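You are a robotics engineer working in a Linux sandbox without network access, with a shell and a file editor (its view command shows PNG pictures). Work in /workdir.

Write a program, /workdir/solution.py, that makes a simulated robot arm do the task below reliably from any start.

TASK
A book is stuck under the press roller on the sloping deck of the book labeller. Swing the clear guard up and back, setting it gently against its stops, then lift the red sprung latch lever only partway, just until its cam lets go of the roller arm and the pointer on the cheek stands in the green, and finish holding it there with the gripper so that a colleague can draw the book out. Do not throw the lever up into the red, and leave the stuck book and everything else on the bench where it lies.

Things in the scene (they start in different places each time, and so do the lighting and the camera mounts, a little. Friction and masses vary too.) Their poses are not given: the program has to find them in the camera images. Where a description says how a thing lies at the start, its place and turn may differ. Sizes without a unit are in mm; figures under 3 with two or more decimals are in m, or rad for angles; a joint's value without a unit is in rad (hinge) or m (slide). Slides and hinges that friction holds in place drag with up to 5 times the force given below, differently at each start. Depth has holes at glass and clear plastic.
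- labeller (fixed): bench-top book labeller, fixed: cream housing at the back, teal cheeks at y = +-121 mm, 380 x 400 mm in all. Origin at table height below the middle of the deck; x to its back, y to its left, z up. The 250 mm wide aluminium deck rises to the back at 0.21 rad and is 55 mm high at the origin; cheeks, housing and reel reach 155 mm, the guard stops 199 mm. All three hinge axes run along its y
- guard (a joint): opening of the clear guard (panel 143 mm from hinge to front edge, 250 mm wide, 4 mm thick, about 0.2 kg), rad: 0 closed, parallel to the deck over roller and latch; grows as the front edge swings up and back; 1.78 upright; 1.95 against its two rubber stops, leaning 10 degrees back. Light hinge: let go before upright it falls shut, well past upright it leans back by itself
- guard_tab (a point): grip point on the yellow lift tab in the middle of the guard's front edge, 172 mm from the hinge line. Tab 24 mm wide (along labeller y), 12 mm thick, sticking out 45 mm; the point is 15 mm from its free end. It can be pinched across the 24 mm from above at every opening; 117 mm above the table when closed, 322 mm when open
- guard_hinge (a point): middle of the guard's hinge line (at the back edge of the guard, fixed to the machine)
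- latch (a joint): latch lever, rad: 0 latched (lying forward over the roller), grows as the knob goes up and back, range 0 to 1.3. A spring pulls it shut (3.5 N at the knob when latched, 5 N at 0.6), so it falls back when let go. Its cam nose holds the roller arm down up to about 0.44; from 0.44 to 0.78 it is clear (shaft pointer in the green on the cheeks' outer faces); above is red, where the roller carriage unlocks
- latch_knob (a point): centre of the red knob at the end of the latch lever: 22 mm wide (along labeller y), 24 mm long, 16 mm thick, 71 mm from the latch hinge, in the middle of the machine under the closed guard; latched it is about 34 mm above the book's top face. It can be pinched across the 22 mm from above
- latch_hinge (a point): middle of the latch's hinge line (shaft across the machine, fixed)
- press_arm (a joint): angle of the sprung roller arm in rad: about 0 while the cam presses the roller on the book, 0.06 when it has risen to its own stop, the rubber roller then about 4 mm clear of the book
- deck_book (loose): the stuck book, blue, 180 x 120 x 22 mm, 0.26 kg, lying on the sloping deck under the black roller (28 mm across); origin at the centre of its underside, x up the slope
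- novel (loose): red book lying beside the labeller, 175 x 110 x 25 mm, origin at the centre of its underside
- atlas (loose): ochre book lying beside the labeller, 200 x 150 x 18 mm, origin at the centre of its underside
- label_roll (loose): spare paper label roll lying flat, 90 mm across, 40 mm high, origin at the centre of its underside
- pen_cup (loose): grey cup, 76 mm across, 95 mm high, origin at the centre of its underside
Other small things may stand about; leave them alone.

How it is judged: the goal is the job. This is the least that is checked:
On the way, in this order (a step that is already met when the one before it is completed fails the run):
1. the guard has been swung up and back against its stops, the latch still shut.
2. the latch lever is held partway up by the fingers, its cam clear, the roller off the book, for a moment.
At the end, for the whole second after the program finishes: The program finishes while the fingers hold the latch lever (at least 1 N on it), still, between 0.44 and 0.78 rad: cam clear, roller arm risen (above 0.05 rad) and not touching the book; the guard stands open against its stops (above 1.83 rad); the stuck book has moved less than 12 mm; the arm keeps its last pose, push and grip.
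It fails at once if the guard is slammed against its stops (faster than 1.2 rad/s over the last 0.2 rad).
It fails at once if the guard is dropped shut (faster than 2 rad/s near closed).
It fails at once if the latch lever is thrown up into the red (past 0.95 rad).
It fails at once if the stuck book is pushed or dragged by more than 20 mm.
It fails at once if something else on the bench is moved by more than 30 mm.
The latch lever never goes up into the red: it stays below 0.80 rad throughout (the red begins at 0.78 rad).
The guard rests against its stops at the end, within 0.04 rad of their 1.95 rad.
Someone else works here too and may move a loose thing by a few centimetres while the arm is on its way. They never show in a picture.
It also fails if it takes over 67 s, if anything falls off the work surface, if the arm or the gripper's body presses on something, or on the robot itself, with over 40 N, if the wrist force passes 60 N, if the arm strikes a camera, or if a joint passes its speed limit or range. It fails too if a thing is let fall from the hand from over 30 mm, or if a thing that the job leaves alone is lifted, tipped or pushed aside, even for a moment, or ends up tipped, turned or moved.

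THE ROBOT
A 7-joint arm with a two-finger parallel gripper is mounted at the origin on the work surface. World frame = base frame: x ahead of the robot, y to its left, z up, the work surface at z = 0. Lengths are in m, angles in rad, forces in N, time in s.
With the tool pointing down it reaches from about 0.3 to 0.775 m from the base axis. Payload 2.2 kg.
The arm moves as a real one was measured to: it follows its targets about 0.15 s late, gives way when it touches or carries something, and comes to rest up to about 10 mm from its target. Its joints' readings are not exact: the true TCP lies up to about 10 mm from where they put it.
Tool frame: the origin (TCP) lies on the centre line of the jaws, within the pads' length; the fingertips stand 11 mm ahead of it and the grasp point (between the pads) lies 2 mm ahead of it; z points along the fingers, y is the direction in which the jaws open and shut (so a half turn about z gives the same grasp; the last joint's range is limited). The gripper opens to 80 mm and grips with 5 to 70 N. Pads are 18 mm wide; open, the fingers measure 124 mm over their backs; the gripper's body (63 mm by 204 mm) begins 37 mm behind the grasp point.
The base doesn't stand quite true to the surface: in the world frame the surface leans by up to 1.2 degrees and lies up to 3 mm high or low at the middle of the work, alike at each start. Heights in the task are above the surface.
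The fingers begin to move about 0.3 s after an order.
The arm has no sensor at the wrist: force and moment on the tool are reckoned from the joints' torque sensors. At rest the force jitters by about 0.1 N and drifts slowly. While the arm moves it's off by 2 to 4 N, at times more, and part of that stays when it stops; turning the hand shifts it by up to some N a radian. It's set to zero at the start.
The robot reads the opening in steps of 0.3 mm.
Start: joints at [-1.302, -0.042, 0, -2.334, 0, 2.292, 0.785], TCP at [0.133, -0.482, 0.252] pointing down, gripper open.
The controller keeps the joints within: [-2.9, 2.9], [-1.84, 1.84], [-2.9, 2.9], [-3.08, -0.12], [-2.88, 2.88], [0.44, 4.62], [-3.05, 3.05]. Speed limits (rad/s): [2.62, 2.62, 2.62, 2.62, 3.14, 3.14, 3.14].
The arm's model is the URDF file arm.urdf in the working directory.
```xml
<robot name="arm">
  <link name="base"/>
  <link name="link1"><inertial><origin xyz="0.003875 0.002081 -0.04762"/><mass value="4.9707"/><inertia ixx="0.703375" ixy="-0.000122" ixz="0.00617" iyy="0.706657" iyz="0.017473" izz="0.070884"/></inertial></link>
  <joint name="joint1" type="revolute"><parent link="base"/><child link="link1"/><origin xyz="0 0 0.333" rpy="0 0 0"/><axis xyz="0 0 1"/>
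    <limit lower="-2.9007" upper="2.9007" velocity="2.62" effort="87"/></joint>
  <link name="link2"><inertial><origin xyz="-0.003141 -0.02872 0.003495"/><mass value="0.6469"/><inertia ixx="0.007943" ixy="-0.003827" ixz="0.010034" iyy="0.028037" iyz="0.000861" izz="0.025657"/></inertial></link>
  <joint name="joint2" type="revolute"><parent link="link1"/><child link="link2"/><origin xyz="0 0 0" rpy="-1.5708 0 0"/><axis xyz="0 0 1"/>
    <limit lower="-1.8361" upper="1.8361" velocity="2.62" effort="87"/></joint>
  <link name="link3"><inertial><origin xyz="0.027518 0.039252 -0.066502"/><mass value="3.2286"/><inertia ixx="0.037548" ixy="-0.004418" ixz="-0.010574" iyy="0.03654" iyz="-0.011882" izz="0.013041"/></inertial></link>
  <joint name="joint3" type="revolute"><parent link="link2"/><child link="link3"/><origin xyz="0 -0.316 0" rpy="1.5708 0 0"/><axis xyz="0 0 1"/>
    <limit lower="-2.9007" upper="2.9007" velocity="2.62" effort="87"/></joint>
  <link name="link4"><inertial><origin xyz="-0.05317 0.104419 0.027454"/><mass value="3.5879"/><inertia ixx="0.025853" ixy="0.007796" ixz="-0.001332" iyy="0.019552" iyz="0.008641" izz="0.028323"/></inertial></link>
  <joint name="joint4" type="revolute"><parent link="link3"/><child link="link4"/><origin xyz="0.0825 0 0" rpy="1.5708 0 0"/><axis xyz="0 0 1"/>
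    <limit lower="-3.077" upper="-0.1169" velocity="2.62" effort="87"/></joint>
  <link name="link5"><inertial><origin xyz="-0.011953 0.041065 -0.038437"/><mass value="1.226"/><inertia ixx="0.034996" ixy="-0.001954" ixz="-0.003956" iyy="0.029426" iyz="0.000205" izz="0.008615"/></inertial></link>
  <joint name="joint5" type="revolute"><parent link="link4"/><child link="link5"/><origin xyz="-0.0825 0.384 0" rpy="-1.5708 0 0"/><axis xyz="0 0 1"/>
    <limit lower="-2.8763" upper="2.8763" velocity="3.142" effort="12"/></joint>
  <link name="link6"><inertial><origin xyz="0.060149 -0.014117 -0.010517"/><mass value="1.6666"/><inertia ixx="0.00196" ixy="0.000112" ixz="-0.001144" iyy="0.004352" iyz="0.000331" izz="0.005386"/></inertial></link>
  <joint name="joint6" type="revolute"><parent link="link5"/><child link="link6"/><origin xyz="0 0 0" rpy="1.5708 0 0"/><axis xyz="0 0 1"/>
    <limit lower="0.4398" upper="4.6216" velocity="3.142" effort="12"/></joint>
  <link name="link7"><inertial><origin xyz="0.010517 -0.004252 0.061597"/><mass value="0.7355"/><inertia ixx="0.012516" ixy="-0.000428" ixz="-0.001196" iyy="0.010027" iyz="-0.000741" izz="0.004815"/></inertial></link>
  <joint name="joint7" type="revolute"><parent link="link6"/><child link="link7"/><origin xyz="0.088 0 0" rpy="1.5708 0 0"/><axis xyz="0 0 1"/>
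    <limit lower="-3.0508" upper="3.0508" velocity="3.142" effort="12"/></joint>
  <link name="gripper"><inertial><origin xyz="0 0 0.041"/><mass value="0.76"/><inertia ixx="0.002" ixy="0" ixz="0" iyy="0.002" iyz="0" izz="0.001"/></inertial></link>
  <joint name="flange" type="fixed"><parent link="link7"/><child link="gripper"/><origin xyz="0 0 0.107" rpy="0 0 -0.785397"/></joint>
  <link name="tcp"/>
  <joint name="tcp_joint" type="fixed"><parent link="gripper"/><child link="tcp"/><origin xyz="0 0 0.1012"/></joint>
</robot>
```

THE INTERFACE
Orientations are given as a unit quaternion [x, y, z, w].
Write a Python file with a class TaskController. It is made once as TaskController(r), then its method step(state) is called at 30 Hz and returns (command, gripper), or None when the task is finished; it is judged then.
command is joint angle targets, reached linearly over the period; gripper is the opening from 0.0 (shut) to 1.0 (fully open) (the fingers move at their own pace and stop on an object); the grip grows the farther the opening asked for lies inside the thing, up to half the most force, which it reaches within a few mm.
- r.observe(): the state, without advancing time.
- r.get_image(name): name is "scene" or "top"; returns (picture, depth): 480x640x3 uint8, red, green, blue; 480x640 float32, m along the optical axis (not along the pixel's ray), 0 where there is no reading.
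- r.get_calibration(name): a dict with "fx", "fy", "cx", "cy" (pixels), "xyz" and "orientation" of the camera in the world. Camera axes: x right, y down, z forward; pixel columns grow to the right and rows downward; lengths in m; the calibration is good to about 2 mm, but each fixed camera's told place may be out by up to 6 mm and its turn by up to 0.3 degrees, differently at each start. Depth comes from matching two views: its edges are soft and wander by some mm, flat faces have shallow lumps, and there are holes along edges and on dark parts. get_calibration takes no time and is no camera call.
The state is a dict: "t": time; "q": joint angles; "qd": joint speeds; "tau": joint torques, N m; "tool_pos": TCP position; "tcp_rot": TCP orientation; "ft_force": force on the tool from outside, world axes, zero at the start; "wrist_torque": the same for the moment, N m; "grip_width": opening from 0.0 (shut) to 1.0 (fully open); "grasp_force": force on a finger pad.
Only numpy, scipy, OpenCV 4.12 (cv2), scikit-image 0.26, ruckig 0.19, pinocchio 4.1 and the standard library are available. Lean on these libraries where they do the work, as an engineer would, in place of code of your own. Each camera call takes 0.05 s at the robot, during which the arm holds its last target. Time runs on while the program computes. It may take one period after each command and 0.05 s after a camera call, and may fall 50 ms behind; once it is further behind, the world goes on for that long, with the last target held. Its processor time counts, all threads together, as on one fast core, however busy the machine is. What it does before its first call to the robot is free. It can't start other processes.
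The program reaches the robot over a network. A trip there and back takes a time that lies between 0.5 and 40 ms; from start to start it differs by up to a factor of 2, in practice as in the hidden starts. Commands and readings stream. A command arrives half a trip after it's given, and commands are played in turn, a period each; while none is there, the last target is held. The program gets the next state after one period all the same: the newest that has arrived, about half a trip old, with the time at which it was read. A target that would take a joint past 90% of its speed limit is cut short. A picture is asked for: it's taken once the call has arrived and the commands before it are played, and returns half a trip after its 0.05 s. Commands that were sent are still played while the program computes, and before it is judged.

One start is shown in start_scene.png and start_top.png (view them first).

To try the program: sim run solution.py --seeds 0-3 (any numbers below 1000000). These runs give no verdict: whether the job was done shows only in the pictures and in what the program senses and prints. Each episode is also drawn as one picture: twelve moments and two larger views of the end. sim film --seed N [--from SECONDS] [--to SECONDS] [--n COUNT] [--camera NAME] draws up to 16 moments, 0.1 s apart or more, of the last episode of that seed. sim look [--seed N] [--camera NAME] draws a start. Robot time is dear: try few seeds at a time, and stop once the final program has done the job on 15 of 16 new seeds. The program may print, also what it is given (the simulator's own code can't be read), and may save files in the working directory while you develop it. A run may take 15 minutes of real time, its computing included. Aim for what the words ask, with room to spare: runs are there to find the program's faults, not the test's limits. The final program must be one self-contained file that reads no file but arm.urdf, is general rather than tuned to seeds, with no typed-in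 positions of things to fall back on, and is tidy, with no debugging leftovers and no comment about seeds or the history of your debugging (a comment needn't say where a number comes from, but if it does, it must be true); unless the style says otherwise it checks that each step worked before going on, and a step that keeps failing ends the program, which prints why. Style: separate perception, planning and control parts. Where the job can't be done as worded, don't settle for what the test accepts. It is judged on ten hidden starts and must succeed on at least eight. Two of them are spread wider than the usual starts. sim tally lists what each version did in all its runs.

View /workdir/start_scene.png

View /workdir/start_top.png

```bash
cd /workdir; ls -la; sim --help; sim run --help; sim look --help; sim film --help; nproc; python -V
```

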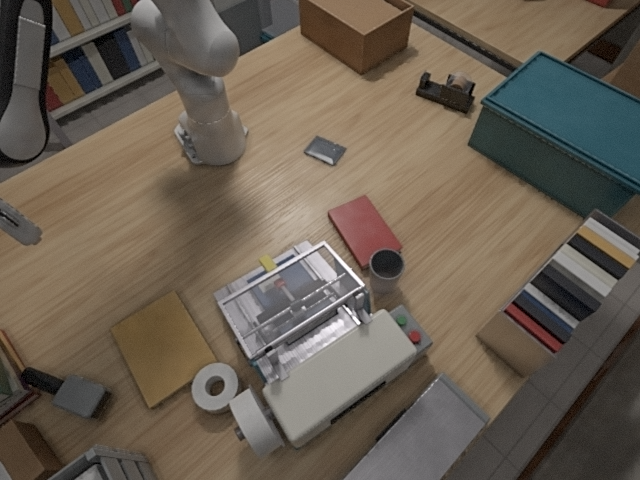

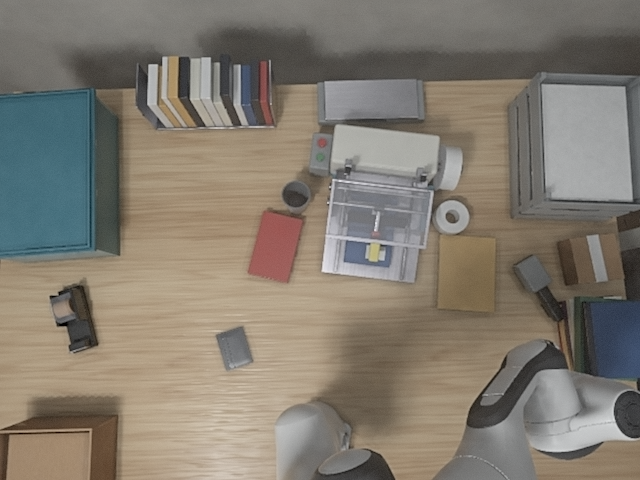

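```text
total 848
drwxr-xr-x  3 agent agent   4096 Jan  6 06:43 .
drwxr-xr-x 23 root  root    4096 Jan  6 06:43 ..
-rw-r--r--  1 agent agent   3568 Jan  1  1970 arm.urdf
drwxr-xr-x  2 agent agent   4096 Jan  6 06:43 pics
-rw-r--r--  1 agent agent 454783 Jan  1  1970 start_scene.png
-rw-r--r--  1 agent agent 392813 Jan  1  1970 start_top.png
usage: sim [-h] {run,look,film,tally} ...

positional arguments:
  {run,look,film,tally}

options:
  -h, --help            show this help message and exit
usage: sim run [-h] [--seeds SEEDS] [--film] program

positional arguments:
  program

options:
  -h, --help     show this help message and exit
  --seeds SEEDS
  --film
usage: sim look [-h] [--seed SEED] [--camera CAMERA]

options:
  -h, --help       show this help message and exit
  --seed SEED
  --camera CAMERA
usage: sim film [-h] [--seed SEED] [--from START] [--to STOP] [--n N]
                [--camera CAMERA]

options:
  -h, --help       show this help message and exit
  --seed SEED
  --from START
  --to STOP
  --n N
  --camera CAMERA
4
Python 3.13.15
```

```bash
cd /workdir; mkdir -p data; cat > cap.py <<'E'
import numpy as np, pickle, time, os
class TaskController:
    def __init__(s,r):
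        s.r=r
        d={}
        for n in('scene','top'):
            d[n]=[r.get_image(n) for _ in range(3)]; d[n+'_cal']=r.get_calibration(n)
        d['state']=r.observe()
        k=len(os.listdir('data'))
        print(k,d['scene_cal'],d['top_cal'],d['state'])
        pickle.dump(d,open('data/c%d_%d.pkl'%(k,os.getpid()),'wb'))
    def step(s,st): return None
E
sim run cap.py --seeds 0-5; ls data pics; sim tally
```

```text
seed 0: ran (1.72 s)
  peaks (forces smoothed over 0.04 s; joint_speed as a share of its limit): {'wrist_N': 0.06, 'joint_speed': 0.0}
  printed:
    3 {'fx': 415.9648161630134, 'fy': 415.9648161630134, 'cx': 328.17331195282617, 'cy': 240.71047040881888, 'xyz': array([ 0.79984625, -0.34280231,  0.88762197]), 'orientation': array([ 0.88498681,  0.38180909, -0.1058829 , -0.24455873])} {'fx': 459.70574649911646, 'fy': 459.70574649911646, 'cx': 318.98320445227785, 'cy': 243.01069941092717, 'xyz': array([ 0.30405894, -0.02232877,  1.24155542]), 'orientation': array([-0.70285696,  0.70745788, -0.05646623,  0.04803129])} {'t': 0.4167, 'q': array([-1.30210224e+00, -4.26801766e-02,  9.08311286e-05, -2.33585741e+00,
           -9.75341700e-06,  2.29216100e+00,  7.85403565e-01]), 'qd': array([-3.98407841e-04, -1.47890611e-03,  1.76482953e-05, -1.24608815e-03,
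            1.56521993e-03,  4.85955545e-04, -1.62731810e-03]), 'tau': array([ -0.04328914, -27.08043792,  -0.09639528,  20.79605761,
             0.4567287 ,   2.2567771 ,   0.05900635]), 'tool_pos': array([ 0.13261069, -0.48143711,  0.25194689]), 'tcp_rot': array([ 7.95474593e-01, -6.05986727e-01, -4.07586604e-04, -3.03456974e-04]), 'ft_force': array([-0.09040106, -0.1703005 , -0.01130486]), 'wrist_torque': array([-0.02702724,  0.00053499, -0.00395552]), 'grasp_force': 0.0, 'grip_width': 0.9992670807453415}
seed 1: ran (1.67 s)
  peaks (forces smoothed over 0.04 s; joint_speed as a share of its limit): {'wrist_N': 0.06, 'joint_speed': 0.0}
  printed:
    1 {'fx': 415.9648161630134, 'fy': 415.9648161630134, 'cx': 328.17331195282617, 'cy': 240.71047040881888, 'xyz': array([ 0.80290659, -0.36458334,  0.84947513]), 'orientation': array([ 0.88599151,  0.36446373, -0.10678876, -0.26604772])} {'fx': 459.70574649911646, 'fy': 459.70574649911646, 'cx': 318.98320445227785, 'cy': 243.01069941092717, 'xyz': array([ 0.28640678, -0.01155515,  1.26238973]), 'orientation': array([-0.69800897,  0.71177846, -0.05797655,  0.05285476])} {'t': 0.3667, 'q': array([-1.30209323e+00, -4.26978580e-02,  9.82912821e-05, -2.33584869e+00,
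            9.15779823e-06,  2.29214427e+00,  7.85400203e-01]), 'qd': array([ 0.00271339, -0.00320017,  0.0011683 , -0.00094378, -0.00018182,
           -0.00217651, -0.00223936]), 'tau': array([ -0.07950443, -27.05938459,  -0.15594848,  20.86517334,
             0.39801395,   2.29300184,   0.07083901]), 'tool_pos': array([ 0.13262077, -0.48143583,  0.251958  ]), 'tcp_rot': array([ 7.95476818e-01, -6.05983810e-01, -3.99537471e-04, -3.06041827e-04]), 'ft_force': array([0.03400036, 0.03432693, 0.03099579]), 'wrist_torque': array([ 0.00479642, -0.0059785 , -0.00352728]), 'grasp_force': 0.0, 'grip_width': 0.9992670807453415}
seed 2: ran (1.69 s)
  peaks (forces smoothed over 0.04 s; joint_speed as a share of its limit): {'wrist_N': 0.06, 'joint_speed': 0.0}
  printed:
    2 {'fx': 415.9648161630134, 'fy': 415.9648161630134, 'cx': 328.17331195282617, 'cy': 240.71047040881888, 'xyz': array([ 0.81925358, -0.33678162,  0.87346782]), 'orientation': array([ 0.88291333,  0.38759562, -0.1128297 , -0.23979813])} {'fx': 459.70574649911646, 'fy': 459.70574649911646, 'cx': 318.98320445227785, 'cy': 243.01069941092717, 'xyz': array([0.29779943, 0.00545072, 1.26761574]), 'orientation': array([ 0.71093982, -0.69891854,  0.06622179, -0.04113534])} {'t': 0.3833, 'q': array([-1.30208920e+00, -4.26929345e-02,  1.07415944e-04, -2.33585170e+00,
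           -8.24484799e-06,  2.29214827e+00,  7.85390712e-01]), 'qd': array([ 0.00114667, -0.00345801,  0.00336658,  0.00130009,  0.00153173,
            0.00206421, -0.00252164]), 'tau': array([ -0.0918715 , -27.10077436,  -0.15497493,  20.7991081 ,
             0.46548457,   2.30840978,   0.0603952 ]), 'tool_pos': array([ 0.13262521, -0.4814338 ,  0.2519546 ]), 'tcp_rot': array([ 7.95487159e-01, -6.05970234e-01, -4.05179763e-04, -3.01884157e-04]), 'ft_force': array([-0.09074667, -0.15830417,  0.00393465]), 'wrist_torque': array([ 0.00113907, -0.00422462,  0.00608886]), 'grasp_force': 0.0, 'grip_width': 0.9992670807453415}
seed 3: ran (1.67 s)
  peaks (forces smoothed over 0.04 s; joint_speed as a share of its limit): {'wrist_N': 0.06, 'joint_speed': 0.0}
  printed:
    0 {'fx': 415.9648161630134, 'fy': 415.9648161630134, 'cx': 328.17331195282617, 'cy': 240.71047040881888, 'xyz': array([ 0.81846802, -0.35220943,  0.87488542]), 'orientation': array([ 0.8835077 ,  0.38352829, -0.10975019, -0.24550987])} {'fx': 459.70574649911646, 'fy': 459.70574649911646, 'cx': 318.98320445227785, 'cy': 243.01069941092717, 'xyz': array([ 0.31082191, -0.01133759,  1.26877815]), 'orientation': array([ 0.71401906, -0.69747468,  0.04333729, -0.04275201])} {'t': 0.3667, 'q': array([-1.30208422e+00, -4.26951538e-02,  9.50010450e-05, -2.33586477e+00,
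            9.19582055e-06,  2.29214823e+00,  7.85409848e-01]), 'qd': array([ 0.00247086, -0.00210323, -0.00160061,  0.0001601 , -0.00044834,
            0.00285289, -0.00124788]), 'tau': array([ -0.08970624, -26.96638937,  -0.10882482,  20.78317419,
             0.4643238 ,   2.31585857,   0.03949345]), 'tool_pos': array([ 0.13262199, -0.48142944,  0.25195008]), 'tcp_rot': array([ 7.95475619e-01, -6.05985379e-01, -4.05385578e-04, -3.10598180e-04]), 'ft_force': array([-0.09445228,  0.04816427,  0.08333647]), 'wrist_torque': array([ 0.00077371,  0.01071261, -0.00454227]), 'grasp_force': 0.0, 'grip_width': 0.9992670807453415}
seed 4: ran (1.69 s)
  peaks (forces smoothed over 0.04 s; joint_speed as a share of its limit): {'wrist_N': 0.06, 'joint_speed': 0.0}
  printed:
    5 {'fx': 415.9648161630134, 'fy': 415.9648161630134, 'cx': 328.17331195282617, 'cy': 240.71047040881888, 'xyz': array([ 0.81604277, -0.32713124,  0.87426809]), 'orientation': array([ 0.87692615,  0.38915379, -0.11884577, -0.25580372])} {'fx': 459.70574649911646, 'fy': 459.70574649911646, 'cx': 318.98320445227785, 'cy': 243.01069941092717, 'xyz': array([ 0.28743875, -0.02462489,  1.26591149]), 'orientation': array([ 0.70895804, -0.70076038,  0.05429781, -0.0580098 ])} {'t': 0.3833, 'q': array([-1.30208739e+00, -4.26917529e-02,  9.43298250e-05, -2.33586212e+00,
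           -6.50775922e-06,  2.29213858e+00,  7.85397899e-01]), 'qd': array([ 5.25674514e-04, -2.75654516e-04, -1.11440934e-03, -2.82011428e-03,
            7.66941978e-04, -3.64558533e-03,  1.47676590e-05]), 'tau': array([ -0.11045726, -27.00637315,  -0.1430604 ,  20.80490308,
             0.45032571,   2.26820531,   0.13991372]), 'tool_pos': array([ 0.13261833, -0.48142918,  0.25194867]), 'tcp_rot': array([ 7.95481216e-01, -6.05978027e-01, -4.13084287e-04, -3.09077587e-04]), 'ft_force': array([-0.06212326, -0.05147371,  0.00253068]), 'wrist_torque': array([-0.00692843, -0.00414441,  0.0006197 ]), 'grasp_force': 0.0, 'grip_width': 0.9992670807453415}
seed 5: ran (1.67 s)
  peaks (forces smoothed over 0.04 s; joint_speed as a share of its limit): {'wrist_N': 0.06, 'joint_speed': 0.0}
  printed:
    4 {'fx': 415.9648161630134, 'fy': 415.9648161630134, 'cx': 328.17331195282617, 'cy': 240.71047040881888, 'xyz': array([ 0.8062759 , -0.35514197,  0.87365797]), 'orientation': array([ 0.88653444,  0.37508656, -0.10189175, -0.25096779])} {'fx': 459.70574649911646, 'fy': 459.70574649911646, 'cx': 318.98320445227785, 'cy': 243.01069941092717, 'xyz': array([2.96422578e-01, 2.01938564e-04, 1.25340784e+00]), 'orientation': array([-0.70013041,  0.71026947, -0.06043544,  0.04101522])} {'t': 0.3667, 'q': array([-1.30210469e+00, -4.26962123e-02,  9.90346261e-05, -2.33584542e+00,
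            1.74636392e-06,  2.29214861e+00,  7.85410781e-01]), 'qd': array([-0.00094498, -0.00103242,  0.00020697, -0.00062812,  0.00062864,
           -0.00067278, -0.00265068]), 'tau': array([ -0.05226866, -27.00740073,  -0.15538855,  20.78562655,
             0.504538  ,   2.31861508,   0.11132307]), 'tool_pos': array([ 0.13261546, -0.48143945,  0.25195897]), 'tcp_rot': array([ 7.95471851e-01, -6.05990334e-01, -3.98862844e-04, -3.02011547e-04]), 'ft_force': array([-0.10291228, -0.08813669,  0.07502721]), 'wrist_torque': array([-0.02905414,  0.01115712, -0.00860983]), 'grasp_force': 0.0, 'grip_width': 0.9992670807453415}
6 run
data:
c0_930.pkl
c1_933.pkl
c2_931.pkl
c3_928.pkl
c4_2051.pkl
c5_2049.pkl

pics:
version 1, cap.py: 6 runs, on seeds 0-5; peak wrist force 0 N, highest fall 0 mm, largest shift of a thing to be left alone 0 mm
The program as it stands hasn't run.
```

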